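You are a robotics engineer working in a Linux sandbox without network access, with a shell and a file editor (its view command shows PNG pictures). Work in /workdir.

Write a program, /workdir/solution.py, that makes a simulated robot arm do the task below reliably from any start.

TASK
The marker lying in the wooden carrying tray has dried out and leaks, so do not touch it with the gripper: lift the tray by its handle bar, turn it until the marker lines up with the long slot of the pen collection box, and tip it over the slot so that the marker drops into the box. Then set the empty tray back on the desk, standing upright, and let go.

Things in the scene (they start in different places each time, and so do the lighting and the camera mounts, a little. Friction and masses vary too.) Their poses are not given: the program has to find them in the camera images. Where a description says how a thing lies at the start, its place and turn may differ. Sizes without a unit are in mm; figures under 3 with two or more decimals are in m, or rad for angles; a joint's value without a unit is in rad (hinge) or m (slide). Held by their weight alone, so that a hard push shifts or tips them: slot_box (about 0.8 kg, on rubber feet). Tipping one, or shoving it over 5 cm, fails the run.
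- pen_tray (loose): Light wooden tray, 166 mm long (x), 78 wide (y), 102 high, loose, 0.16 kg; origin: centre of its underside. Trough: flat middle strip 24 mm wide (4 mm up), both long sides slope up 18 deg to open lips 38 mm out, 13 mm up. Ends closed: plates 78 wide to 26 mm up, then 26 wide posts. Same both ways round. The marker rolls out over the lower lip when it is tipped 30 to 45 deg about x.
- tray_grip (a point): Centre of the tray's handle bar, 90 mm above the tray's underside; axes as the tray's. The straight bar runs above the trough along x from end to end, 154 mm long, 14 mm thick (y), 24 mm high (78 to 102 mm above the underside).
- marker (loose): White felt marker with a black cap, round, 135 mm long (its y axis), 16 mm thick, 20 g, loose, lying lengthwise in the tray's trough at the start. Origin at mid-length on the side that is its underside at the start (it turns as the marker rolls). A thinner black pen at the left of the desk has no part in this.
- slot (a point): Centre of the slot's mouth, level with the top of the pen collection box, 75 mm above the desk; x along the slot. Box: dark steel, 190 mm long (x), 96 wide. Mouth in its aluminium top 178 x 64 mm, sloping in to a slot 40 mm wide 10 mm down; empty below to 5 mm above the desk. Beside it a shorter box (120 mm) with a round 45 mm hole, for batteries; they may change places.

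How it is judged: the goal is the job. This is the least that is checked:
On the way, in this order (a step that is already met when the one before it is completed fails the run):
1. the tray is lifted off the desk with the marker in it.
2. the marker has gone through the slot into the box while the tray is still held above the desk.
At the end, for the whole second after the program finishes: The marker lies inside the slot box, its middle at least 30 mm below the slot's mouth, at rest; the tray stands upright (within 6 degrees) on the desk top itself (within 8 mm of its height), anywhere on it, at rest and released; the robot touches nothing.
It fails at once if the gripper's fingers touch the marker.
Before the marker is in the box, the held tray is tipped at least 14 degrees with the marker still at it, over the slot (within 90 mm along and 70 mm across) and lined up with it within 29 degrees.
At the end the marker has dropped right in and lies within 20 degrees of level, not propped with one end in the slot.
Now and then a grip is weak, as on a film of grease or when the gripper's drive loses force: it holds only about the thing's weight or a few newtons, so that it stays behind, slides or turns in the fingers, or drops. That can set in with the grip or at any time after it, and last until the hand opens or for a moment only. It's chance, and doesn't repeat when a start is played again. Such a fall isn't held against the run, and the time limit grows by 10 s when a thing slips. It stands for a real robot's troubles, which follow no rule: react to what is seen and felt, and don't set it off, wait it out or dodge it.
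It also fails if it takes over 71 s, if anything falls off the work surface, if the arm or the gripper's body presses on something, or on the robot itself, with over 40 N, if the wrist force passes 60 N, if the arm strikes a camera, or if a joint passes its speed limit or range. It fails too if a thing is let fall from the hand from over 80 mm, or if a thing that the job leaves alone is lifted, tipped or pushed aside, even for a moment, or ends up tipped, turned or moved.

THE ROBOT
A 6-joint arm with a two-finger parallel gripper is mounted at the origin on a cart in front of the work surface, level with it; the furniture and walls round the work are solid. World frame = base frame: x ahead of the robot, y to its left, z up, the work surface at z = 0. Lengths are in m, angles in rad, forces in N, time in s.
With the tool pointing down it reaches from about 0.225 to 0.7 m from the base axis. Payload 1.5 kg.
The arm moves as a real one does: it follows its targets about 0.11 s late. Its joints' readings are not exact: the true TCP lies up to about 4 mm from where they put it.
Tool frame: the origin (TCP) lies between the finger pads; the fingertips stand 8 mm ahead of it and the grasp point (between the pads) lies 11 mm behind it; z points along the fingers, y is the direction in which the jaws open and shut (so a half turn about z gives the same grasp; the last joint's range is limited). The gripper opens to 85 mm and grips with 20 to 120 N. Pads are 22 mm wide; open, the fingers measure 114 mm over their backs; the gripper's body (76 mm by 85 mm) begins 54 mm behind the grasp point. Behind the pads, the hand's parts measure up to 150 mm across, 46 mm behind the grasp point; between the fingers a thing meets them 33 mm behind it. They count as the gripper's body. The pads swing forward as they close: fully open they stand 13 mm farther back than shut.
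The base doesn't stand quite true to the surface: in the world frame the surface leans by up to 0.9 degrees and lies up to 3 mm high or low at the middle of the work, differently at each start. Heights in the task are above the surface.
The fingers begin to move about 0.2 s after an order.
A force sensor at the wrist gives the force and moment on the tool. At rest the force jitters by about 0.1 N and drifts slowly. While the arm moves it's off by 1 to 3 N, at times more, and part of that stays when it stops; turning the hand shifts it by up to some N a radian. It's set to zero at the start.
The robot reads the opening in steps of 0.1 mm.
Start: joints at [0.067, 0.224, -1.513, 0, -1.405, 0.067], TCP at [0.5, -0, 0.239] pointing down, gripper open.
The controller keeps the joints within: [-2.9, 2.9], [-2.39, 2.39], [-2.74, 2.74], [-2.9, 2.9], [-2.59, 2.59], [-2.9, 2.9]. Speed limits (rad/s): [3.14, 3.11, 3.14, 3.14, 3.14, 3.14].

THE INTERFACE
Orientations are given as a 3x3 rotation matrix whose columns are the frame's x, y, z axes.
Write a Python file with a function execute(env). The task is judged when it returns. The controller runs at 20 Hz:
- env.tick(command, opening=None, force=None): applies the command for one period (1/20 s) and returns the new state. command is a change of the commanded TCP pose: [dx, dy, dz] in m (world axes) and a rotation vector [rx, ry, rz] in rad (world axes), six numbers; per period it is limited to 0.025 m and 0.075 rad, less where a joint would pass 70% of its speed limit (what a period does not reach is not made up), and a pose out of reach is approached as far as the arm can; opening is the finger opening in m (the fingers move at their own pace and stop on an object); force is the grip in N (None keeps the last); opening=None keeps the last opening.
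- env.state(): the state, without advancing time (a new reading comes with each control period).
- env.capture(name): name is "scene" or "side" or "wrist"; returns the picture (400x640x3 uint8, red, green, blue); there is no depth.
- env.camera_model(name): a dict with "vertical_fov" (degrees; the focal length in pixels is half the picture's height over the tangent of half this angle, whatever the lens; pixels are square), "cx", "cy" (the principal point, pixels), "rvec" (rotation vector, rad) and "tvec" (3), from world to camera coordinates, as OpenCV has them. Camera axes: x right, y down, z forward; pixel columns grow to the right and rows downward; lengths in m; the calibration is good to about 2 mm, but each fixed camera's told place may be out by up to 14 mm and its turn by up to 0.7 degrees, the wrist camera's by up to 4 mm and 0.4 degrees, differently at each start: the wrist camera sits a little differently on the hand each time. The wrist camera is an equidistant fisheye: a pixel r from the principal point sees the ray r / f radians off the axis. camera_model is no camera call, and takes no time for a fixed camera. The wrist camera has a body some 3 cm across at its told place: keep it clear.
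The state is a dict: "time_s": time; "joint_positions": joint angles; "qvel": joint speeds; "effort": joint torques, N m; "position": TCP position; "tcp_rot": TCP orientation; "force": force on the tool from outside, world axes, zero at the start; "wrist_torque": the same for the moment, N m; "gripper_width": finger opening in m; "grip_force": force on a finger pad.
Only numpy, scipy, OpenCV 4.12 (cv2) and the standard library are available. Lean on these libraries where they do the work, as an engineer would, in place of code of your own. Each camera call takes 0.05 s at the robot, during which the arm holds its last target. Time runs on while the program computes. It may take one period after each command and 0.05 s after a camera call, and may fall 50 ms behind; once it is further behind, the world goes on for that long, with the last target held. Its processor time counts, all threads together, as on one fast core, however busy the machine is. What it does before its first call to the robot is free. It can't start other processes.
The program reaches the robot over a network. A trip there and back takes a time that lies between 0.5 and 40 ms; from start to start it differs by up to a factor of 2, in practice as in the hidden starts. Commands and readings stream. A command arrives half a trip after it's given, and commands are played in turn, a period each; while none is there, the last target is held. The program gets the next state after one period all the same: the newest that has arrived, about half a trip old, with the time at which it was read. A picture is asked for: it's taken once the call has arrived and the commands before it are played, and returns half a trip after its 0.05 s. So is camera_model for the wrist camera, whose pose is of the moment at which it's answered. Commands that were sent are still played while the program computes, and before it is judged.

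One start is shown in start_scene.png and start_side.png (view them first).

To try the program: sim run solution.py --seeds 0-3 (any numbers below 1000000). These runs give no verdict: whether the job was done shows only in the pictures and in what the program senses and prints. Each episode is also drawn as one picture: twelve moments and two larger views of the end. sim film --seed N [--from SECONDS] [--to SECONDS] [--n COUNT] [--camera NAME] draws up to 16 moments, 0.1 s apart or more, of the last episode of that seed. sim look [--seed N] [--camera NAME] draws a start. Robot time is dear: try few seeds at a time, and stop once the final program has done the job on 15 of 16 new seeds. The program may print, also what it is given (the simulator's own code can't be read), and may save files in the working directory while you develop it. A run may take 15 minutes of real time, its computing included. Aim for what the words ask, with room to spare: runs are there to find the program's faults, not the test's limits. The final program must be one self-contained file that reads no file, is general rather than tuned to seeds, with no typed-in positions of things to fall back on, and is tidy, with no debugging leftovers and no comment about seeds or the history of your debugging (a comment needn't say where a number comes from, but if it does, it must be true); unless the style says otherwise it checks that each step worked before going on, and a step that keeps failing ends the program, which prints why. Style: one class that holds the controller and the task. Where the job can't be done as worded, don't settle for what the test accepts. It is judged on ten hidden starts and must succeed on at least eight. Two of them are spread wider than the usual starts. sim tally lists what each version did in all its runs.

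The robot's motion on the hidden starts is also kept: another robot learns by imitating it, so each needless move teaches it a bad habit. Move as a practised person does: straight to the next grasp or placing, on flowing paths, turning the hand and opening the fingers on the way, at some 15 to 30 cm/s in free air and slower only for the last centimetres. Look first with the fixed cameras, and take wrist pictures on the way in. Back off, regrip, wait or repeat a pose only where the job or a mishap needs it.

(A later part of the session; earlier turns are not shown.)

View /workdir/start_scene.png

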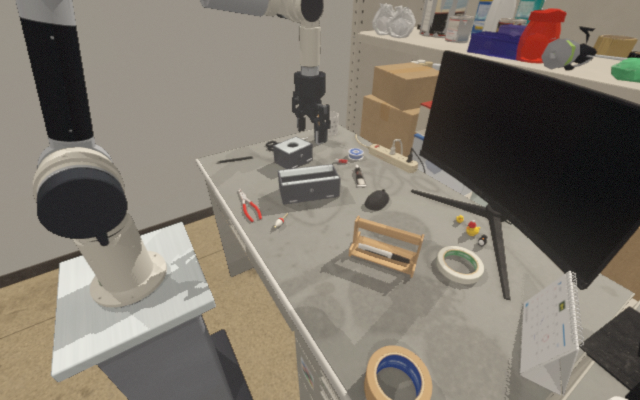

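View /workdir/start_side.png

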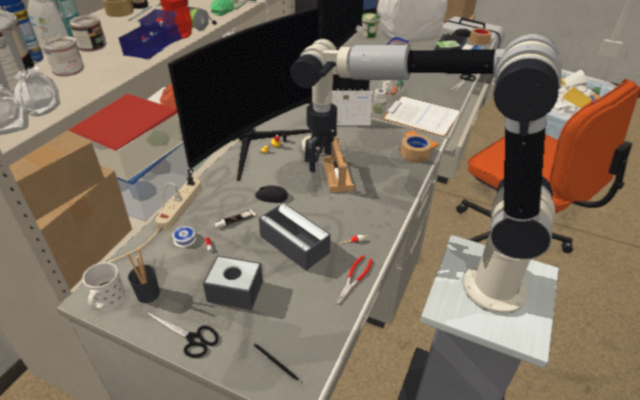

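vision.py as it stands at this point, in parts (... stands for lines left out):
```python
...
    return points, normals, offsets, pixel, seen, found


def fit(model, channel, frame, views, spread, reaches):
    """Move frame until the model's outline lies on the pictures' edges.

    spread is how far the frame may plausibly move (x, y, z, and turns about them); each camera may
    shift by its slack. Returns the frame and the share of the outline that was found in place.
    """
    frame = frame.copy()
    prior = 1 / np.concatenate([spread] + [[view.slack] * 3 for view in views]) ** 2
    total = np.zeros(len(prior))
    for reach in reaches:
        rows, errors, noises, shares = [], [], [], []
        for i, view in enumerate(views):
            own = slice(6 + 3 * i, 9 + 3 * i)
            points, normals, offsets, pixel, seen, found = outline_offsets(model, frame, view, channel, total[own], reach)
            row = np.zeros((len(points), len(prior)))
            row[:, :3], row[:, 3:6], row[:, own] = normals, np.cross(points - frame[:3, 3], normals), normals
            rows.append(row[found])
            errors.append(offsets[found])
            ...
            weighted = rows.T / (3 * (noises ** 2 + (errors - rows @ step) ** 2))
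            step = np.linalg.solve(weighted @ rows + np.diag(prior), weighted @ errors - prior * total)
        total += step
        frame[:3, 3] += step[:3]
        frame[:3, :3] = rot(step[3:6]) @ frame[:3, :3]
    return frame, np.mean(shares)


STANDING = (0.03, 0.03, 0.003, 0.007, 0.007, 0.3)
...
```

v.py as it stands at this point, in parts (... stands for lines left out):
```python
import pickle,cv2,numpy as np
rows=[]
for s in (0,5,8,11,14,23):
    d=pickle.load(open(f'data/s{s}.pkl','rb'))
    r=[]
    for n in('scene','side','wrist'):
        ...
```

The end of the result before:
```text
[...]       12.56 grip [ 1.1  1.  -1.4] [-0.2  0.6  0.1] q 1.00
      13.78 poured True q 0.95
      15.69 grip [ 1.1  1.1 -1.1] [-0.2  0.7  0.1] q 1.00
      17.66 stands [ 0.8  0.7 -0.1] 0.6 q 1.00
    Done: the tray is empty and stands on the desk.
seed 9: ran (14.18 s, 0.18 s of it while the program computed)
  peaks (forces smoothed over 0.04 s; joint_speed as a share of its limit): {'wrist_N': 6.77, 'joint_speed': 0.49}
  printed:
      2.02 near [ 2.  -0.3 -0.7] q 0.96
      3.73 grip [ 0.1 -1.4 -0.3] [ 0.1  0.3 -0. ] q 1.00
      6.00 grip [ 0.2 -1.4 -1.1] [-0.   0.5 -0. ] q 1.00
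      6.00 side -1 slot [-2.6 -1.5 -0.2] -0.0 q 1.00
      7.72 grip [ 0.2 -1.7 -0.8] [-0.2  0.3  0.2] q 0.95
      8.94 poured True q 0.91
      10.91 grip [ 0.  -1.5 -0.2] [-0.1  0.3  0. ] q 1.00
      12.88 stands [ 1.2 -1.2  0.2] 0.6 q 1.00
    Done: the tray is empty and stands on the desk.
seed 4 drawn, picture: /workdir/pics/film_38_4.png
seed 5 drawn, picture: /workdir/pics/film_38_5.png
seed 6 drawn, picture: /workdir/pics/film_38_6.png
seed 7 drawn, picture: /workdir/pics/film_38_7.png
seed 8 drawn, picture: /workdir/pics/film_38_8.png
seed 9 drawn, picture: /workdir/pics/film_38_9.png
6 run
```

```bash
cd /workdir; python3 -c "
from sh import *
L=load(8);table(L,1,2.3,6.2)
C=[]
for s in range(4,10):
    L=load(s);c=caps(L,('wrist','scene'));n=[i for i,x in enumerate(c) if x[1]=='scene'][-1];C+=[c[n-2],c[n-1],c[n],c[-1]]
sheet(C)
"
```

View /workdir/pics/a.png

```text
2.30 [ 395.8 -197.4   86. ] tilt 0 F [0.4 0.2 0.4] M [ 0.  0. -0.] w 50.0 g 0.0 0.05 None
2.35 [ 395.7 -196.9   81.4] tilt 0 F [ 0.8  0.4 -0.1] M [ 0.01 -0.01  0.01] w 50.0 g 0.0 0.0 60.0
2.40 [ 395.4 -196.5   77.9] tilt 0 F [ 0.4  0.8 -0.7] M [ 0.01  0.01 -0.  ] w 50.0 g 0.0 None None
2.45 [ 395.4 -196.1   75.8] tilt 0 F [ 0.1  0.3 -0.6] M [ 0.  0. -0.] w 50.0 g 0.0 None None
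2.50 [ 395.5 -196.    75.1] tilt 0 F [-0.   0.4 -0.3] M [-0.  0. -0.] w 50.0 g 0.0 None None
2.55 [ 395.8 -195.9   74.9] tilt 0 F [-0.2  0.2 -0. ] M [-0.    0.01 -0.  ] w 46.5 g 0.0 None None
2.60 [ 395.9 -195.8   75. ] tilt 0 F [-0.2  0.3 -0.1] M [ 0.  0. -0.] w 39.2 g 0.0 None None
2.65 [ 396.  -195.7   74.9] tilt 0 F [-0.3  0.3 -0. ] M [-0.  0. -0.] w 31.7 g 0.0 None None
2.70 [ 396.  -195.7   74.9] tilt 0 F [-0.1  0.3  0.1] M [0. 0. 0.] w 24.2 g 0.0 None None
2.75 [ 396.1 -195.7   75. ] tilt 0 F [-0.3  0.4  0.2] M [0.01 0.   0.  ] w 16.7 g 0.0 None None
2.80 [ 396.2 -195.7   75. ] tilt 0 F [-0.1  1.8  7.6] M [0.27 0.07 0.01] w 13.2 g 59.6 None None
2.85 [ 396.2 -195.6   75. ] tilt 0 F [-0.4  0.7  6.6] M [-0.04  0.09 -0.  ] w 13.2 g 59.3 None None
2.90 [ 396.2 -195.6   75. ] tilt 0 F [-0.5  0.6  6.5] M [-0.04  0.09 -0.  ] w 13.2 g 59.3 None None
2.95 [ 396.2 -195.6   75. ] tilt 0 F [-0.3  0.6  6.6] M [-0.03  0.09 -0.  ] w 13.2 g 59.3 None None
3.00 [ 396.  -195.5   75.1] tilt 0 F [ 0.4 -0.6 -1.6] M [-0.08 -0.09  0.  ] w 13.2 g 58.3 None None
3.05 [ 394.  -194.7   76.4] tilt 0 F [-1.6 -0.9 -2.8] M [ 0.    0.   -0.01] w 13.2 g 58.3 None None
3.10 [ 391.8 -193.8   80.4] tilt 1 F [-1.  -0.8 -2.7] M [0.05 0.08 0.  ] w 13.2 g 58.3 None None
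3.15 [ 391.7 -193.8   87.6] tilt 1 F [-0.6  1.2 -2.7] M [0.01 0.03 0.  ] w 13.2 g 58.3 None None
3.20 [ 392.5 -194.1   96.9] tilt 1 F [ 0.4  1.5 -2.6] M [-0.01 -0.02  0.  ] w 13.2 g 58.4 None None
3.25 [ 393.  -194.3  107.6] tilt 0 F [ 0.1  0.1 -3.1] M [-0.03  0.   -0.  ] w 13.2 g 58.4 None None
3.30 [ 393.5 -194.   119.3] tilt 0 F [-0.9  0.5 -2.2] M [-0.04  0.01  0.  ] w 13.2 g 58.4 None None
3.35 [ 394.4 -192.8  131. ] tilt 0 F [ 0.8 -0.5 -2.1] M [-0.05  0.02  0.  ] w 13.2 g 58.4 None None
3.40 [ 395.6 -190.4  141.8] tilt 0 F [-0.2 -0.8 -0.6] M [-0.06  0.01  0.01] w 13.2 g 58.4 None None
3.52 [ 399.2 -181.4  160.1] tilt 0 F [-0.4  0.5 -1. ] M [ 0.03 -0.03 -0.  ] w 13.2 g 58.4 None None
3.57 [ 400.1 -178.1  163.8] tilt 0 F [-0.6 -0.2 -1.5] M [-0.1   0.01 -0.  ] w 13.2 g 58.4 None None
3.62 [ 401.1 -172.9  167.2] tilt 0 F [-0.8 -0.9 -0.7] M [-0.08  0.05 -0.  ] w 13.2 g 58.4 None None
3.67 [ 403.2 -165.4  170.9] tilt 0 F [ 0.3 -0.7 -0.4] M [-0.07  0.03  0.  ] w 13.2 g 58.4 None None
3.72 [ 406.2 -156.2  174. ] tilt 0 F [-0.4 -0.7  0.1] M [-0.06  0.02 -0.  ] w 13.2 g 58.4 None None
3.77 [ 409.5 -145.6  176. ] tilt 0 F [-0.6 -1.6 -0.9] M [-0.04  0.02  0.  ] w 13.2 g 58.4 None None
3.82 [ 413.2 -133.8  177.1] tilt 0 F [ 0.9 -0.5 -1.9] M [-0.02  0.01 -0.  ] w 13.2 g 58.4 None None
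3.87 [ 416.9 -121.3  177.5] tilt 0 F [ 2.4 -1.1 -1.2] M [-0.02 -0.   -0.  ] w 13.8 g 12.8 None None
3.92 [ 420.3 -108.5  177.5] tilt 0 F [ 1.4  0.9 -3.2] M [ 0.08  0.02 -0.01] w 13.0 g 62.2 None None
3.97 [422.9 -97.9 177.8] tilt 0 F [ 0.5  3.5 -2.8] M [ 0.21 -0.03  0.  ] w 13.0 g 62.4 None None
4.02 [424.2 -92.3 178.5] tilt 0 F [ 0.2  2.6 -1.3] M [ 0.17 -0.04  0.  ] w 13.0 g 62.4 None None
4.07 [424.5 -91.  179.8] tilt 0 F [ 0.   1.9 -1.7] M [ 0.12 -0.02 -0.  ] w 13.0 g 62.4 None None
4.12 [424.6 -91.7 181.7] tilt 0 F [-0.1  0.7 -1.9] M [ 0.06 -0.02  0.01] w 13.0 g 62.4 None None
4.17 [424.1 -94.9 183.6] tilt 0 F [ 0.1  1.  -1.7] M [ 0.1  -0.03  0.01] w 13.0 g 62.4 None None
4.22 [ 422.9 -100.7  184.9] tilt 0 F [-0.4  1.3 -1.7] M [ 0.09 -0.02 -0.01] w 13.0 g 62.5 None None
4.27 [ 421.  -108.4  185.6] tilt 0 F [-0.   0.7 -1.9] M [ 0.05 -0.   -0.01] w 13.0 g 62.5 None None
4.32 [ 418.5 -117.6  185.8] tilt 0 F [ 0.6  0.7 -1.8] M [ 0.06 -0.02 -0.01] w 13.0 g 62.5 None None
4.37 [ 415.4 -128.3  185.7] tilt 0 F [-0.4  2.2 -1.7] M [ 0.05 -0.02  0.  ] w 13.0 g 62.5 None None
4.42 [ 411.6 -139.8  185.8] tilt 0 F [-0.   0.6 -1.4] M [ 0.01 -0.01 -0.  ] w 13.0 g 62.5 None None
4.47 [ 407.7 -151.3  185.2] tilt 0 F [-1.6 -1.4 -0.8] M [-0.    0.09 -0.01] w 13.0 g 62.5 None None
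4.52 [ 405.3 -162.3  183.5] tilt 0 F [-1.  -0.1 -0.8] M [-0.03  0.06 -0.  ] w 13.0 g 62.5 None None
4.57 [ 404.  -172.4  180.5] tilt 0 F [ 0.1 -0.3 -0.4] M [-0.04  0.06  0.  ] w 13.0 g 62.5 None None
4.62 [ 403.3 -181.   176.1] tilt 1 F [ 0.9 -0.2  0.7] M [-0.08  0.01 -0.  ] w 13.0 g 62.5 None None
4.67 [ 402.2 -187.5  169.4] tilt 1 F [0.1 0.8 0.5] M [-0.07  0.02 -0.02] w 13.0 g 62.4 None None
4.78 [ 399.  -194.8  150.2] tilt 0 F [-0.1  0.4 -3.3] M [-0.03  0.06 -0.  ] w 13.0 g 62.4 None None
4.83 [ 398.5 -195.6  144.3] tilt 0 F [-0.1  1.   0.3] M [0.01 0.06 0.01] w 13.0 g 62.4 None None
4.88 [ 399.1 -196.2  137. ] tilt 1 F [ 0.9  0.5 -0.3] M [-0.01 -0.01  0.  ] w 13.0 g 62.5 None None
4.93 [ 399.3 -196.3  128.4] tilt 1 F [-0.6  1.2 -0.5] M [-0. -0.  0.] w 13.0 g 62.5 None None
4.98 [ 398.9 -196.1  119.7] tilt 0 F [-1.  -0.1 -1.8] M [ 0.01  0.01 -0.  ] w 13.0 g 62.5 None None
5.03 [ 398.5 -195.9  112.1] tilt 0 F [-0.7 -0.2 -1.8] M [0.01 0.02 0.  ] w 13.0 g 62.5 None None
5.08 [ 398.2 -195.9  106.1] tilt 0 F [-1.2  0.2 -2.3] M [ 0.01  0.01 -0.01] w 13.0 g 62.5 None None
5.13 [ 398.1 -195.8  101.5] tilt 0 F [-0.7  0.3 -2.2] M [0.01 0.01 0.  ] w 13.0 g 62.5 None None
5.18 [ 397.9 -195.7   98.1] tilt 0 F [-0.6  0.  -1.9] M [0.01 0.02 0.  ] w 13.0 g 62.5 None None
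5.23 [ 397.8 -195.7   95.4] tilt 0 F [-0.1  0.6 -1.6] M [ 0.02  0.01 -0.01] w 13.0 g 62.5 None None
5.28 [ 397.7 -195.8   93. ] tilt 0 F [-0.2  1.1 -1.9] M [0.01 0.01 0.  ] w 13.0 g 62.5 None None
5.33 [ 397.6 -196.    90.8] tilt 0 F [-0.8  0.2 -1.6] M [0.   0.01 0.01] w 13.0 g 62.5 None None
5.38 [ 397.4 -196.    88.5] tilt 0 F [-0.7 -0.4 -2.1] M [ 0.01  0.02 -0.01] w 13.0 g 62.4 None None
5.43 [ 397.2 -196.    86.2] tilt 0 F [-0.3 -0.4 -1.5] M [0.01 0.01 0.  ] w 13.0 g 62.4 None None
5.48 [ 397. -196.   84.] tilt 0 F [-0.4 -0.1 -1.3] M [ 0.01  0.   -0.  ] w 13.0 g 62.4 None None
5.53 [ 396.9 -196.    81.8] tilt 0 F [-0.4 -0.1 -2. ] M [0.01 0.   0.  ] w 13.0 g 62.4 None None
5.58 [ 396.8 -196.    79.7] tilt 0 F [-0.4  0.  -1.4] M [ 0.   -0.01 -0.  ] w 13.0 g 62.4 None None
5.63 [ 396.8 -196.    78.2] tilt 0 F [-2.5  3.4 24.8] M [ 0.39  0.63 -0.02] w 13.0 g 66.2 None None
5.68 [ 396.8 -196.    78.1] tilt 0 F [-6.   9.5 45. ] M [ 1.42  0.98 -0.03] w 13.1 g 69.4 0.05 None
5.73 [ 396.8 -196.    78.1] tilt 0 F [-6.1  9.5 45. ] M [ 1.4   0.99 -0.02] w 13.1 g 69.4 0.05 None
5.78 [ 396.8 -196.    78.1] tilt 0 F [-7.6 10.3 46.3] M [ 1.51  1.26 -0.02] w 13.1 g 69.5 0.05 None
5.83 [ 396.9 -196.    78.1] tilt 0 F [-7.7 10.3 46.5] M [ 1.54  1.3  -0.02] w 13.1 g 69.5 0.05 None
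5.88 [ 397.1 -196.2   77.2] tilt 0 F [-2.8  0.4 -3.2] M [0.   0.18 0.  ] w 16.7 g 0.0 0.05 None
5.93 [ 397.6 -196.4   76. ] tilt 0 F [-0.  -0.3  0.1] M [-0.02 -0.   -0.01] w 23.9 g 0.0 0.05 None
5.98 [ 397.1 -196.2   75.1] tilt 0 F [ 0.4 -0.   0.2] M [ 0.01 -0.01  0.  ] w 31.4 g 0.0 0.05 None
6.03 [ 396.8 -196.1   74.7] tilt 0 F [-0.   0.3  0.1] M [ 0.02  0.   -0.  ] w 38.9 g 0.0 None None
6.08 [ 396.8 -196.1   74.6] tilt 0 F [-0.1  0.2  0.4] M [ 0.01 -0.01  0.  ] w 46.3 g 0.0 None None
6.13 [ 396.8 -196.1   74.6] tilt 0 F [-0.1  0.2  0.3] M [-0.    0.01  0.  ] w 49.9 g 0.0 None None
6.18 [ 396.3 -195.9   74.7] tilt 0 F [ 0.3  0.3 -0.4] M [-0.01 -0.03 -0.  ] w 50.0 g 0.0 None None
```

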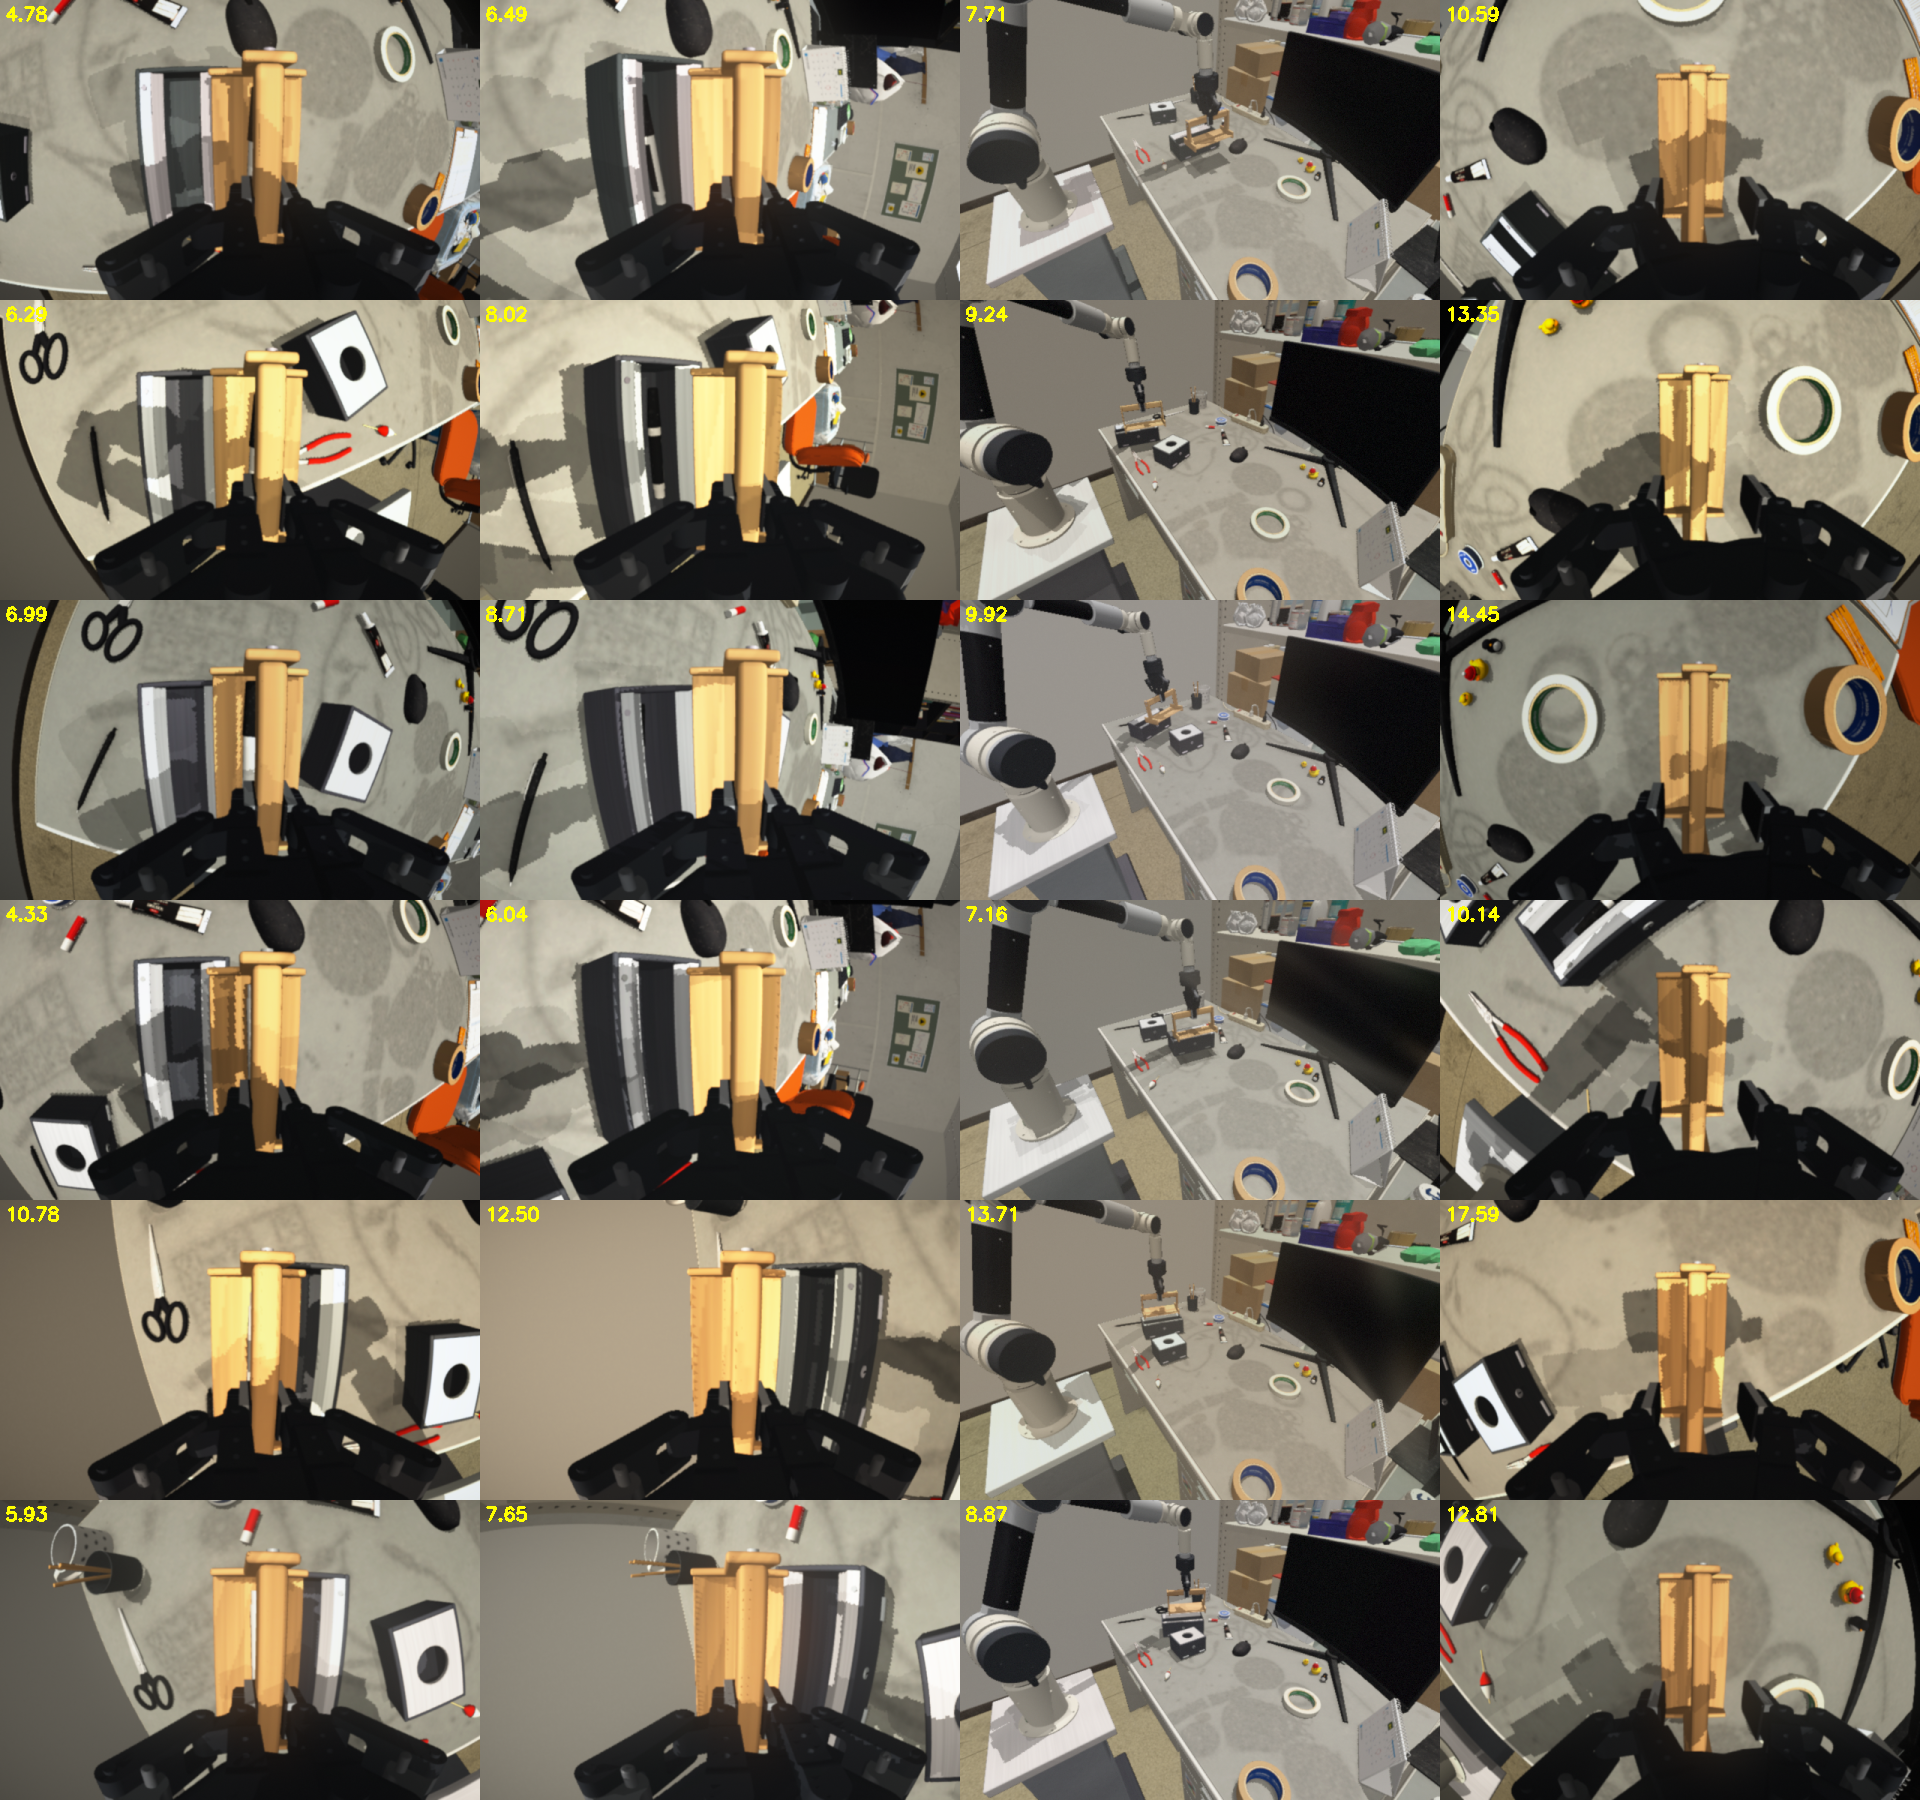

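```bash
cd /workdir; python3 - <<'E'
s=open('task.py').read()
head=s[:s.index('# ---------------------------------------------------------------- the task')]
head=head.replace("0.27, 0.10, 0.09, 0.04","0.27, 0.10, 0.09, 0.025")
head=head.replace('''def raised(''','''def between(a, b, share):
    frame = a + share * (b - a)
    frame[:3, :3] = rot(share * rotvec(b[:3, :3] @ a[:3, :3].T)) @ a[:3, :3]
    return frame


def raised(''')
a=head.index('def blended(');b=head.index('def strain(')
head=head[:a]+'''def blended(frames, correction):
    """The frames with a correction (a world transform) eased in over the first few."""
    periods = min(7, len(frames))
    eased = correction @ frames
    for i in range(periods):
        eased[i] = between(frames[i], eased[i], smooth((i + 1) / periods))
    return eased


'''+head[b:]
open('task.py','w').write(head+'''# ---------------------------------------------------------------- the task

BAR = pose((0, 0, 0.075))                   # where the TCP goes for a grip on the bar, in the tray's frame
GRIP = BAR @ FLIP
OPEN, SQUEEZE = 0.050, 60.0
CARRY_CLEARANCE = 0.030                     # of the tray's underside over the boxes
IN_HAND = (0.01, 0.003, 0.01, 0.1, 0.3, 0.02)
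TUMBLED = (0.03, 0.03, 0.02, 0.3, 0.3, 0.3)
RESTS = [pose((0, 0, base + lift), roll=np.radians(roll))
         for base in (0, BOX_HEIGHT) for roll, lift in ((0, 0), (35, 0.022), (72, 0.037), (109, 0.045))]
GOOD_FIT = 0.45
ATTEMPTS = 5


class TrayTipper:
    """Controller and task. A step that goes wrong raises RuntimeError, which run recovers from."""

    def __init__(self, env):
        self.env = env
        self.state = env.state()
        self.target = self.hand()
        self.models = {name: env.camera_model(name) for name in ("scene", "side", "wrist")}
        self.mount = camera_frame(self.models["wrist"]) @ self.target
        self.slot = self.tray = self.home = None
        self.gripped = None                 # the tray in the hand's frame when it was gripped; None if the hand is empty
        self.held = None                    # the same as last seen
        self.steered = None                 # the same as the motion allows for, following held smoothly
        self.weak_periods = 0
        self.tipped_once = self.poured = False

    def report(self, text):
        print(f"{self.state['time_s']:.1f} s: {text}")

    # ---- sensing

    def hand(self):
        frame = np.eye(4)
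        frame[:3, :3], frame[:3, 3] = self.state["tcp_rot"], self.state["position"]
        return frame

    def look(self, name):
        """Take a picture. Its moment is one period before the state that follows it."""
        before, then = self.hand(), self.state["time_s"]
        image = self.env.capture(name)
        self.state = self.env.state()
        hand = between(before, self.hand(), 1 - PERIOD / max(self.state["time_s"] - then, PERIOD))
        frame = self.mount @ inverse(hand) if name == "wrist" else camera_frame(self.models[name])
        view = make_view(image, self.models[name], frame, name == "wrist")
        view.hand = hand
        return view

    def look_all(self):
        return [self.look(name) for name in ("scene", "side", "wrist")]

    def see_grip(self):
        """Measure with the wrist camera how the tray sits in the hand."""
        view = self.look("wrist")
        from_hand = SimpleNamespace(**{**vars(view), "frame": self.mount, "eye": inverse(self.mount)[:3, 3], "slack": 0.0005})
        seen, quality = fit(TRAY, "wood", self.held, [from_hand], IN_HAND, FROM_AFAR[1:], pivot=BAR[:3, 3])
        if quality < GOOD_FIT:
            seen, quality = fit(TRAY, "wood", self.held, [from_hand], TUMBLED, (0.04, 0.03) + FROM_AFAR, pivot=BAR[:3, 3])
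        if quality >= GOOD_FIT:
            self.held = seen
        change = inverse(self.gripped @ BAR) @ seen @ BAR  #D
        self.report(f"   grip {np.round(change[:3, 3] * 1000, 1)} {np.round(np.degrees(rotvec(change[:3, :3])), 1)} q {quality:.2f}")  #D
        return view

    def slipped(self, distance, degrees):
        change = inverse(self.gripped @ BAR) @ self.held @ BAR
        return np.linalg.norm(change[:3, 3]) > distance or tilt_of(change) > np.radians(degrees)

    def stands(self):
        return tilt_of(self.tray) < np.radians(4.5) and self.tray[2, 3] < 0.012

    # ---- moving

    def step(self, frame, opening=None, force=None):
        command = np.r_[frame[:3, 3] - self.target[:3, 3], rotvec(frame[:3, :3] @ self.target[:3, :3].T)]
        command /= max(1, np.linalg.norm(command[:3]) / 0.024, np.linalg.norm(command[3:]) / 0.074)
        self.state = self.env.tick(command, opening=opening, force=force)
        self.target = self.target.copy()
        self.target[:3, 3] += command[:3]
        self.target[:3, :3] = rot(command[3:]) @ self.target[:3, :3]

    def give_way(self):
        """Stop where the hand is now, taking back what the arm still lags behind its target."""
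        self.step(self.hand())

    def guard(self):
        if np.linalg.norm(self.state["force"]) > 20:
            self.give_way()
            raise RuntimeError("the hand ran into something")

    def wait_for(self, done, opening=None, force=None):
        for _ in range(20):
            if done():
                return True
            self.step(self.target, opening, force)
        return False

    def hand_route(self, legs):
        return route(self.target @ FLIP, [(hand @ FLIP, speed) for hand, speed in legs], rounding=0.08) @ FLIP

    def move(self, hands):
        """Take the empty, open hand through these frames."""
        for hand in hands:
            self.step(hand, OPEN)
            self.guard()

    def tray_route(self, legs):
        return route(self.target @ self.steered, legs)

    def carry(self, trays, firm=False):
        """Take the tray through these frames, feeling for slips; with firm, only while the grip is sound."""
        for tray in trays:
            self.steered = between(self.steered, self.held, 0.3)
            self.step(tray @ inverse(self.steered))
            if self.state["gripper_width"] < 0.004:
                self.gripped = None
                raise RuntimeError("the tray dropped out of the fingers")
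            if self.state["grip_force"] < SQUEEZE / 2:
                self.weak_periods += 1
            elif self.weak_periods:
                self.weak_periods = 0
                self.see_grip()
            self.guard()
            if firm and (self.weak_periods > 5 or self.slipped(0.014, 15)):
                raise RuntimeError("the grip is giving way")

    # ---- poses of the tray

    def carry_height(self):
        return self.slot[2, 3] + CARRY_CLEARANCE

    def tipped(self, side, degrees):
        """The tray, tipped towards this side of the slot, with its lip just short of the slot's middle."""
        frame = pose(yaw=yaw_of(self.slot), roll=-side * np.radians(degrees))
        lip = (0, -side * 0.013, np.interp(degrees, (15, 28), (0.040, 0.023)))
        frame[:3, 3] = apply(self.slot, lip) - frame[:3, :3] @ (0, side * 0.038, 0.013)
        return frame

    def level_near(self, tipped, other):
        """The tray, level at carrying height, a little way from a tipped pose towards another pose."""
        way = (other - tipped)[:2, 3]
        way *= min(0.5, 0.10 / (np.linalg.norm(way) + 1e-9))
        return pose((*(tipped[:2, 3] + way), self.carry_height()), yaw_of(tipped))

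    def lift_legs(self):
        """Legs that take the held tray straight up, clear of the boxes, and level it."""
        tray = self.target @ self.steered
        if tilt_of(tray) < np.radians(5):
            return [(raised(tray, self.carry_height()), FAST)]
        clear = raised(tray, self.carry_height() + 0.06 * np.sin(tilt_of(tray)))
        bar = (clear @ BAR)[:3, 3]
        return [(clear, FAST), (raised(pose(bar, yaw_of(tray)) @ inverse(BAR), self.carry_height()), 0.2)]

    def landing_legs(self):
        return [(raised(self.home, self.carry_height()), FAST), (pose((0, 0, 0.005)) @ self.home, FAST),
                (pose((0, 0, -0.0005)) @ self.home, CREEP)]

    # ---- the steps of the task

    def survey(self):
        for _ in range(3):
            views = self.look_all()
            (self.tray, tray_fit), (slot, slot_fit) = find_tray(views), find_slot(views[1:])
            if min(tray_fit, slot_fit) >= GOOD_FIT:
                self.slot = pose(slot[:3, 3], (yaw_of(slot) + np.pi / 2) % np.pi - np.pi / 2)
                return
        raise RuntimeError(f"the {'tray' if tray_fit < slot_fit else 'slot'} can't be found in the pictures")

    def pick_up(self):
        """Come down on the handle bar, correcting from a wrist picture on the way, and grip it."""
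        def effort(tray):
            turning = abs(yaw_of(tray) - yaw_of(self.target)) + abs(yaw_of(tray) - yaw_of(self.slot))
            return turning + 100 * max(0, strain(tray @ GRIP) - 0.95)

        standing = self.stands()
        tray = min(self.tray, self.tray @ HALF_TURN, key=effort)
        if standing:
            tray = pose(tray[:3, 3], yaw_of(tray))
        grasp = tray @ GRIP
        hover = np.clip(self.target[2, 3] - grasp[2, 3], 0.065, 0.115)
        hands = self.hand_route([(grasp @ pose((0, 0, -hover)), FAST), (grasp @ pose((0, 0, -0.02)), FAST), (grasp, CAREFUL)])
        near = np.argmax(np.linalg.norm(hands[:, :3, 3] - grasp[:3, 3], axis=1) < 0.07)
        self.move(hands[:near])
        seen, quality = fit(TRAY, "wood", tray, [self.look("wrist")], STANDING if standing else TUMBLED, FROM_AFAR[1:])
        self.report(f"   near {np.round((seen - tray)[:3, 3] * 1000, 1)} q {quality:.2f}")  #D
        if quality < GOOD_FIT:
            raise RuntimeError("the tray is not where it was seen")
        self.tray = pose(seen[:3, 3], yaw_of(seen)) if standing else seen
        hands = blended(hands[near:], self.tray @ inverse(tray))
        self.move(hands[:-1])
        self.step(hands[-1], 0.0, SQUEEZE)
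        if not (self.wait_for(lambda: self.state["grip_force"] > 0.7 * SQUEEZE) and 0.010 < self.state["gripper_width"] < 0.018):
            raise RuntimeError("the fingers got no firm grip on the bar")
        self.held = self.gripped = inverse(GRIP)
        self.see_grip()
        self.steered = self.gripped = self.held
        self.weak_periods = 0
        if standing and (self.home is None or np.linalg.norm((self.tray - self.home)[:3, 3]) < 0.02):
            self.home = self.target @ self.held

    def pour(self, steepest):
        """Carry the tray to the slot and tip it over its lip. Returns the side that it is tipped towards."""
        start = self.target @ self.steered

        def effort(side):
            arm = strain(self.tipped(side, steepest) @ GRIP)
            return np.linalg.norm((self.tipped(side, 15) - start)[:3, 3]) + 10 * max(0, arm - 0.93)

        side = min((1, -1), key=effort)
        poised = self.tipped(side, 15)
        trays = self.tray_route(self.lift_legs() + [(self.level_near(poised, start), FAST), (poised, FAST)]
                                + [(self.tipped(side, degrees), TIPPING) for degrees in (28, 40, steepest)])
        lifted = np.argmax(trays[:, 2, 3] > self.carry_height() - 0.02)
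        over = len(trays) - np.argmax(trays[::-1, 2, 2] > np.cos(np.radians(17)))
        self.carry(trays[:lifted], firm=True)
        self.see_grip()
        if self.slipped(0.005, 5):
            raise RuntimeError("the tray slid in the fingers as it was lifted")
        self.carry(trays[lifted:over], firm=True)
        seen, quality = fit(STRIPS, "grey", self.slot, [self.see_grip()], (0.006, 0.006, 0.002, 0.002, 0.002, 0.02), FROM_AFAR[2:])
        self.report(f"   side {side} slot {np.round((seen - self.slot)[:3, 3] * 1000, 1)} {np.degrees(yaw_of(seen) - yaw_of(self.slot)):.1f} q {quality:.2f}")  #D
        correction = pose((*(seen - self.slot)[:2, 3], 0)) if quality >= GOOD_FIT else pose()
        self.slot = correction @ self.slot
        self.tipped_once = True
        self.carry(blended(trays[over:], correction), firm=True)
        self.carry([self.tipped(side, steepest)] * 3)
        return side

    def empty_tray(self):
        """Pour, and see on the way home that the marker is gone. Returns the rest of the way home."""
        for steepest in (52, 62):
            side = self.pour(steepest)
            poised = self.tipped(side, 15)
            trays = self.tray_route([(self.tipped(side, 28), 0.2), (poised, 0.2), (self.level_near(poised, self.home), FAST)]
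                                    + self.landing_legs())
            level = np.argmax(trays[:, 2, 2] > np.cos(np.radians(3)))
            self.carry(trays[:level])
            view = self.look("scene")
            tray, quality = fit(TRAY, "wood", view.hand @ self.held, [view], STANDING, FROM_AFAR)
            self.poured = not marker_in_tray(tray, view)
            self.report(f"   poured {self.poured} q {quality:.2f}")  #D
            if self.poured:
                return trays[level:]
        raise RuntimeError("the marker stays in the tray")

    def put_down(self, trays):
        """Follow a route that ends at the tray's home until the desk carries it, and let go."""
        gaps = np.linalg.norm(trays[:, :3, 3] - self.home[:3, 3], axis=1)
        descent = np.argmax(gaps < 0.07)
        self.carry(trays[:descent])
        self.see_grip()
        for tray in trays[descent:]:
            self.carry([tray])
            if self.state["force"][2] > 5:
                self.give_way()
                break
        self.tray = self.home
        self.let_go()
        self.move(self.hand_route([(self.target @ pose((0, 0, -0.07)), FAST)]))

    def let_go(self):
        self.gripped = None
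        if not self.wait_for(lambda: self.state["gripper_width"] > 0.03, OPEN):
            raise RuntimeError("the fingers do not open")

    def see_tray(self):
        """Check with the wrist camera that the tray is about where it was last known to be."""
        tray, quality = fit(TRAY, "wood", self.tray, [self.look("wrist")], TUMBLED, FROM_AFAR)
        self.report(f"   stands {np.round((tray - self.tray)[:3, 3] * 1000, 1)} {np.degrees(tilt_of(tray)):.1f} q {quality:.2f}")  #D
        if quality < GOOD_FIT:
            raise RuntimeError("the tray is not where it was put")
        self.tray = tray

    def recover(self):
        """After a mishap: put the tray down if it is still in the hand, and find out where it is."""
        if self.gripped is not None:
            try:
                self.see_grip()
                at_home = np.linalg.norm((self.target @ self.steered - self.home)[:2, 3]) < 0.015
                self.put_down(self.tray_route(self.landing_legs()[1:] if at_home else self.lift_legs() + self.landing_legs()))
                self.see_tray()
                return
            except RuntimeError as mishap:
                self.report(mishap)
        self.let_go()
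        back = self.target @ pose((0, 0, -0.04))
        self.move(self.hand_route([(back, FAST), (raised(pose(back[:3, 3], yaw_of(back)), 0.2) @ FLIP, FAST)]))
        views = self.look_all()
        self.tray, quality = find_tray(views, RESTS, TUMBLED)
        self.report(f"   found {np.round(self.tray[:3, 3] * 1000, 1)} {np.degrees(tilt_of(self.tray)):.1f} q {quality:.2f}")  #D
        if quality < GOOD_FIT:
            raise RuntimeError("the tray can't be found again")
        if self.tipped_once and not self.poured:
            self.poured = not any(marker_in_tray(self.tray, view) for view in views[::2])

    def run(self):
        self.survey()
        for _ in range(ATTEMPTS):
            if tilt_of(self.tray) > 1.0:
                raise RuntimeError("the tray lies on its side")
            try:
                self.pick_up()
                self.put_down(self.tray_route(self.lift_legs() + self.landing_legs()) if self.poured else self.empty_tray())
                self.see_tray()
            except RuntimeError as mishap:
                self.report(mishap)
                self.recover()
            if self.poured and self.stands():
                self.report("done: the tray is empty and stands on the desk")
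                return
        raise RuntimeError(f"no success in {ATTEMPTS} attempts")


def execute(env):
    robot = TrayTipper(env)
    try:
        robot.run()
    except RuntimeError as reason:
        robot.report(f"giving up: {reason}")
''')
s=open('vision.py').read()
s=s.replace("def fit(model, channel, frame, views, spread, reaches):","def fit(model, channel, frame, views, spread, reaches, pivot=(0, 0, 0)):")
s=s.replace("(x, y, z, and turns about them); each camera may\n    shift by its slack. Returns","(x, y, z, and turns about them at the model's pivot);\n    each camera may shift by its slack. Returns")
s=s.replace("        rows, errors, noises, shares = [], [], [], []\n","        rows, errors, noises, shares = [], [], [], []\n        centre = apply(frame, pivot)\n")
s=s.replace("np.cross(points - frame[:3, 3], normals)","np.cross(points - centre, normals)")
s=s.replace('''        frame[:3, 3] += step[:3]
        frame[:3, :3] = rot(step[3:6]) @ frame[:3, :3]
''','''        frame[:3, :3] = rot(step[3:6]) @ frame[:3, :3]
        frame[:3, 3] = centre + step[:3] - frame[:3, :3] @ pivot
''')
open('vision.py','w').write(s)
E
cat vision.py task.py > cur.py
cat > inj.py <<'E'

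# test only: let the fingers slacken at a chosen moment after the first grip
_T = TrayTipper
class TrayTipper(_T):
    t0 = None; fired = 0
    def step(self, frame, opening=None, force=None):
        import os
        if self.t0 is None and self.gripped is not None:
            self.t0 = self.state['time_s']
            self.when = WHEN[int(abs(self.slot[0, 3]) * 1e5) % len(WHEN)]
            print('inject at', round(self.t0 + self.when, 2))
        if self.t0 is not None and self.state['time_s'] > self.t0 + self.when and self.fired <= TICKS and self.gripped is not None:
            opening = GAP if self.fired < TICKS else 0.0
            self.fired += 1
        _T.step(self, frame, opening, force)
E
(cat cur.py inj.py; echo "WHEN=[0.2,0.8,1.2,1.6,2.2,2.8,3.4,4.0,4.6,5.2]; TICKS=4; GAP=0.016") > drop.py
cat > t.py <<'E'
import pickle
from vision import *
for s in range(28):
    d=pickle.load(open(f'data/s{s}.pkl','rb'))
    V=[make_view(d[n],d[n+'_m'],camera_frame(d[n+'_m']),n=='wrist') for n in('scene','side','wrist')]
    T,q=find_tray(V);S,r=find_slot(V[1:]);T2,_=fit(TRAY,'wood',T,V[:1],STANDING,FROM_AFAR)
    print(s,'%.2f %.2f'%(q,r),marker_in_tray(T2,V[0]),marker_in_tray(T,V[2]),round(np.degrees(yaw_of(T))),end=' | ')
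E
python3 t.py; echo; ./go.sh drop.py 10-17
```

```text
0 0.91 1.00 True True 154 | 1 0.97 0.97 True True 130 | 2 0.72 0.99 True True 50 | 3 0.97 0.99 True True 22 | 4 0.89 0.94 True True 140 | 5 0.81 0.97 True True 127 | 6 0.98 0.88 True True 117 | 7 0.98 0.92 True True 41 | 8 0.97 1.00 True True 153 | 9 0.89 0.88 True True 44 | 10 0.96 0.91 True True 11 | 11 0.73 1.00 True False 76 | 12 0.87 0.98 True True 121 | 13 0.81 0.97 True True 62 | 14 0.95 0.92 True True 142 | 15 0.88 0.97 True True 4 | 16 0.91 0.97 True True 144 | 17 0.86 1.00 True True 67 | 18 0.98 0.90 True True 165 | 19 0.99 0.95 True True 118 | 20 0.97 0.99 True True 109 | 21 0.95 0.98 True True 20 | 22 0.98 0.98 True True 25 | 23 0.92 1.00 True False 71 | 24 0.95 0.99 True True 38 | 25 0.99 1.00 True True 94 | 26 0.90 0.98 True True 99 | 27 0.96 0.93 True True 123 | 
seed 10: ran (13.32 s, 0.18 s of it while the program computed)
  peaks (forces smoothed over 0.04 s; joint_speed as a share of its limit): {'wrist_N': 8.78, 'joint_speed': 0.31}
  printed:
    2.1 s:    near [-0.1 -2.8 -1. ] q 0.98
    3.3 s:    grip [-0.   2.8 -3.1] [0.5 0.6 0.2] q 1.00
    inject at 7.27
    3.9 s:    grip [0.  0.  0.1] [-0.2 -0.1 -0. ] q 1.00
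    5.6 s:    grip [ 0.2 -0.1 -1.5] [-0.3  0.1 -0. ] q 1.00
    5.6 s:    side 1 slot [ 0.1 -1.7 -1.2] -0.1 q 0.96
    7.8 s:    grip [-0.1  0.3 -5.8] [0.8 0.8 0. ] q 0.97
    8.5 s:    poured True q 0.94
    9.8 s:    grip [-0.2 -0.1 -4.7] [-0.4  0.6  0. ] q 0.97
    12.0 s:    stands [0.3 0.4 1.8] 0.9 q 1.00
    12.0 s: done: the tray is empty and stands on the desk
seed 11: ran (18.2 s, 0.46 s of it while the program computed)
  peaks (forces smoothed over 0.04 s; joint_speed as a share of its limit): {'wrist_N': 5.69, 'joint_speed': 0.45}
  printed:
    2.4 s:    near [ 6.7 -3.5 -2.4] q 0.98
    3.5 s:    grip [ 0.4 -1.  -3.3] [-0.5  0.1  0. ] q 1.00
    inject at 5.07
    4.1 s:    grip [ 0.1 -0.  -0.2] [-0.   0.1 -0. ] q 1.00
    5.6 s: the grip is giving way
    5.7 s:    grip [-14.8   0.   -2.1] [ 0.4 -1.5  2.4] q 0.60
    5.7 s: the tray dropped out of the fingers
    7.0 s:    found [ 512.5 -144.6   -3.3] 0.3 q 0.76
    8.0 s:    near [ 0.1 -0.4 -1.6] q 0.98
    9.1 s:    grip [-0.2 -0.8 -1.7] [-0.6 -0.1 -0. ] q 0.95
    9.7 s:    grip [-0.  -0.1 -0. ] [0.2 0.  0.1] q 0.95
    10.4 s:    grip [ 0.3 -0.3 -1.9] [-0.1  0.2  0.2] q 1.00
    10.4 s:    side 1 slot [-0.7  0.3 -1.9] -0.0 q 1.00
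    13.3 s:    poured True q 0.93
    14.7 s:    grip [ 0.2 -0.2 -0.6] [0.2 0.3 0. ] q 1.00
    16.9 s:    stands [ 0.3 -0.1  2.4] 0.4 q 0.99
    16.9 s: done: the tray is empty and stands on the desk
seed 12: ran (12.28 s, 0.18 s of it while the program computed)
  peaks (forces smoothed over 0.04 s; joint_speed as a share of its limit): {'wrist_N': 6.36, 'joint_speed': 0.37}
  printed:
    1.8 s:    near [0.6 0.3 0.5] q 1.00
    2.9 s:    grip [ 0.3  0.2 -0.3] [ 0.1 -0.3  0. ] q 1.00
    inject at 5.72
    3.5 s:    grip [ 0.   0.1 -0.1] [-0.1 -0.1 -0.1] q 1.00
    4.9 s:    grip [ 0.2 -0.1 -1.2] [-0.2  0.1 -0. ] q 0.98
    4.9 s:    side 1 slot [-0.4 -0.6 -0.6] -0.2 q 1.00
    6.3 s:    grip [ 0.1  0.3 -6.6] [ 0.5 -0.1 -0.1] q 0.98
    7.7 s:    poured True q 0.93
    7.9 s:    grip [ -0.    0.2 -11.1] [-0.  -0.2 -0.1] q 1.00
    8.8 s:    grip [ -0.   -0.  -11.5] [ 0.1 -0.2 -0.1] q 1.00
    11.0 s:    stands [0.4 0.5 1.2] 0.4 q 0.99
    11.0 s: done: the tray is empty and stands on the desk
seed 13: ran (13.75 s, 0.18 s of it while the program computed)
  peaks (forces smoothed over 0.04 s; joint_speed as a share of its limit): {'wrist_N': 10.17, 'joint_speed': 0.34}
  printed:
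    2.3 s:    near [ 4.4  2.  -0.9] q 0.99
    3.4 s:    grip [-0.8 -1.9 -2. ] [ 0.5 -0.3  0.1] q 0.98
    inject at 6.78
    4.0 s:    grip [ 0.  -0.2 -0.5] [-0.2  0.   0. ] q 1.00
    5.9 s:    grip [ 0.2 -0.4 -1.1] [-0.3  0.3 -0. ] q 0.97
    5.9 s:    side 1 slot [ 0.  -0.4 -1. ] -0.0 q 1.00
    7.3 s:    grip [-0.1 -0.1 -6. ] [ 1.5  0.4 -0.1] q 0.92
    8.8 s:    poured True q 0.94
    10.3 s:    grip [-0.2  0.2 -5.5] [ 1.2  0.2 -0.1] q 1.00
    12.4 s:    stands [0.5 0.3 1.7] 1.0 q 0.99
    12.4 s: done: the tray is empty and stands on the desk
seed 14: ran (15.37 s, 0.18 s of it while the program computed)
  peaks (forces smoothed over 0.04 s; joint_speed as a share of its limit): {'wrist_N': 4.75, 'joint_speed': 0.47}
  printed:
    2.3 s:    near [1.5 2.  0. ] q 1.00
    3.4 s:    grip [-0.7 -0.8 -0.9] [ 0.2 -0.3  0. ] q 0.97
    inject at 7.42
    4.0 s:    grip [ 0.  -0.3 -0.4] [ 0.2 -0.   0.1] q 0.95
    6.7 s:    grip [ 0.  -0.2 -0.9] [-0.1 -0.   0.1] q 1.00
    6.7 s:    side -1 slot [-1.8 -1.  -0.3] -0.2 q 1.00
    8.0 s:    grip [ -0.   -0.4 -10.4] [-0.3  0.4  0.1] q 1.00
    9.6 s:    poured True q 0.84
    11.9 s:    grip [-0.1 -0.5 -9.9] [0.1 0.2 0.1] q 0.97
    14.1 s:    stands [ 0.4 -0.1  1.4] 0.6 q 0.99
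    14.1 s: done: the tray is empty and stands on the desk
seed 15: ran (11.51 s, 0.19 s of it while the program computed)
  peaks (forces smoothed over 0.04 s; joint_speed as a share of its limit): {'wrist_N': 9.47, 'joint_speed': 0.36}
  printed:
    1.8 s:    near [ 1.6  1.6 -1.1] q 0.97
    2.9 s:    grip [ 0.3  3.5 -0.8] [0.7 0.4 0.2] q 1.00
    inject at 5.69
    3.5 s:    grip [ 0.   0.2 -0.1] [-0.3 -0.  -0.1] q 1.00
    4.5 s:    grip [ 0.3  0.1 -1.1] [-0.4  0.2 -0.1] q 1.00
    4.5 s:    side 1 slot [-0.6  0.6 -1. ] -0.1 q 0.94
    6.2 s:    grip [ 0.2  0.6 -3.2] [ 0.6  0.2 -0.1] q 0.85
    7.4 s:    poured True q 0.86
    8.0 s:    grip [ 0.   0.5 -2.8] [ 0.8  0.2 -0.1] q 1.00
    10.2 s:    stands [-0.1  0.7  2.1] 1.1 q 1.00
    10.2 s: done: the tray is empty and stands on the desk
seed 16: stopped at 9.75 s: the force at the wrist passed 60 N (9.75 s, 0.18 s of it while the program computed)
  peaks (forces smoothed over 0.04 s; joint_speed as a share of its limit): {'wrist_N': 63.86, 'joint_speed': 0.32}
  printed:
    1.8 s:    near [0.9 2.4 0. ] q 0.99
    2.9 s:    grip [ 0.7  0.5 -0.8] [-0.6  0.4  0.1] q 1.00
    inject at 5.08
    3.5 s:    grip [ 0.   0.1 -0.2] [ 0.1 -0.  -0. ] q 1.00
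    5.0 s:    grip [ 0.1  0.  -1.1] [ 0.1 -0.   0. ] q 1.00
    5.0 s:    side 1 slot [-0.7 -1.4 -0.7] 0.1 q 0.97
    5.7 s:    grip [-3.   0.9 -5.6] [-9.9 -2.  -1. ] q 0.47
    7.9 s:    poured False q 0.22
    8.0 s:    grip [-4.7 -1.5 -4.6] [-19.9   5.6   0.5] q 0.49
    8.0 s: the tray slid in the fingers as it was lifted
    8.1 s:    grip [ 9.1 31.8 -0. ] [-6.3  1.9 -1. ] q 0.67
    9.4 s:    grip [  9.4  31.6 -12. ] [-7.1  1.2 -0.2] q 0.65
seed 17: ran (31.45 s, 0.46 s of it while the program computed)
  peaks (forces smoothed over 0.04 s; joint_speed as a share of its limit): {'wrist_N': 25.49, 'joint_speed': 0.7}
  printed:
    2.4 s:    near [ 1.8  2.  -1.8] q 0.99
    3.5 s:    grip [-0.6  0.7 -2.8] [ 0. -1. -0.] q 1.00
    inject at 6.32
    4.1 s:    grip [ 0.   0.1 -0.2] [-0.2 -0.1 -0.1] q 1.00
    6.3 s:    grip [ 0.1 -0.2 -1. ] [-0.3 -0.  -0.1] q 0.98
    6.3 s:    side 1 slot [-0.2  0.2 -0.5] -0.0 q 1.00
    6.9 s:    grip [-2.7  0.1  0.1] [-11.   -1.8   0.6] q 0.58
    7.2 s:    grip [-6.3 -2.8  2.6] [-15.    6.1   2.1] q 0.46
    7.2 s: the grip is giving way
    7.3 s:    grip [-6.2 -3.5  2.2] [-15.1   5.5   2.5] q 0.46
    10.3 s:    grip [ -2.    2.7 -26.3] [ 8.4 -0.4 -0.1] q 0.97
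    12.6 s:    stands [-9.8 17.4  2.3] 0.8 q 0.99
    13.0 s:    near [ 0.2 -0.6 -0.3] q 0.98
    14.1 s:    grip [ -8.3  -2.5 -16.9] [-9.8  2.   1. ] q 0.98
    14.8 s:    grip [ 0.1  0.5 -1.4] [ 2.1 -0.3 -0.4] q 0.98
    17.2 s:    grip [ 0.   0.5 -1.2] [ 2.2 -0.3 -0.4] q 0.98
    17.2 s:    side 1 slot [-0.5 -0.7  0.3] -0.1 q 1.00
    20.0 s:    poured True q 0.75
    21.8 s:    grip [ 0.   3.1 -1.2] [ 9.7 -0.5 -1. ] q 0.98
    24.1 s:    stands [-20.7  29.2  27.4] 4.7 q 0.58
    24.1 s:    near [ -3.6  -4.4 -11.6] q 0.99
    25.5 s:    grip [-7.  -1.6 -9.6] [-8.4  2.6  1.2] q 0.98
    25.6 s:    grip [ 0.  -0.2 -0.8] [-0.  -0.   0.2] q 0.98
    29.1 s:    stands [-11.9   9.8  -0.5] 3.1 q 0.14
    29.1 s: the tray is not where it was put
    29.9 s:    found [ 5.774e+02 -3.054e+02 -5.000e-01] 0.6 q 0.99
    29.9 s: done: the tray is empty and stands on the desk
seed 10 drawn, picture: /workdir/pics/film_46_10.png
seed 11 drawn, picture: /workdir/pics/film_46_11.png
seed 12 drawn, picture: /workdir/pics/film_46_12.png
seed 13 drawn, picture: /workdir/pics/film_46_13.png
seed 14 drawn, picture: /workdir/pics/film_46_14.png
seed 15 drawn, picture: /workdir/pics/film_46_15.png
seed 16 drawn, picture: /workdir/pics/film_46_16.png
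seed 17 drawn, picture: /workdir/pics/film_46_17.png
8 run
```

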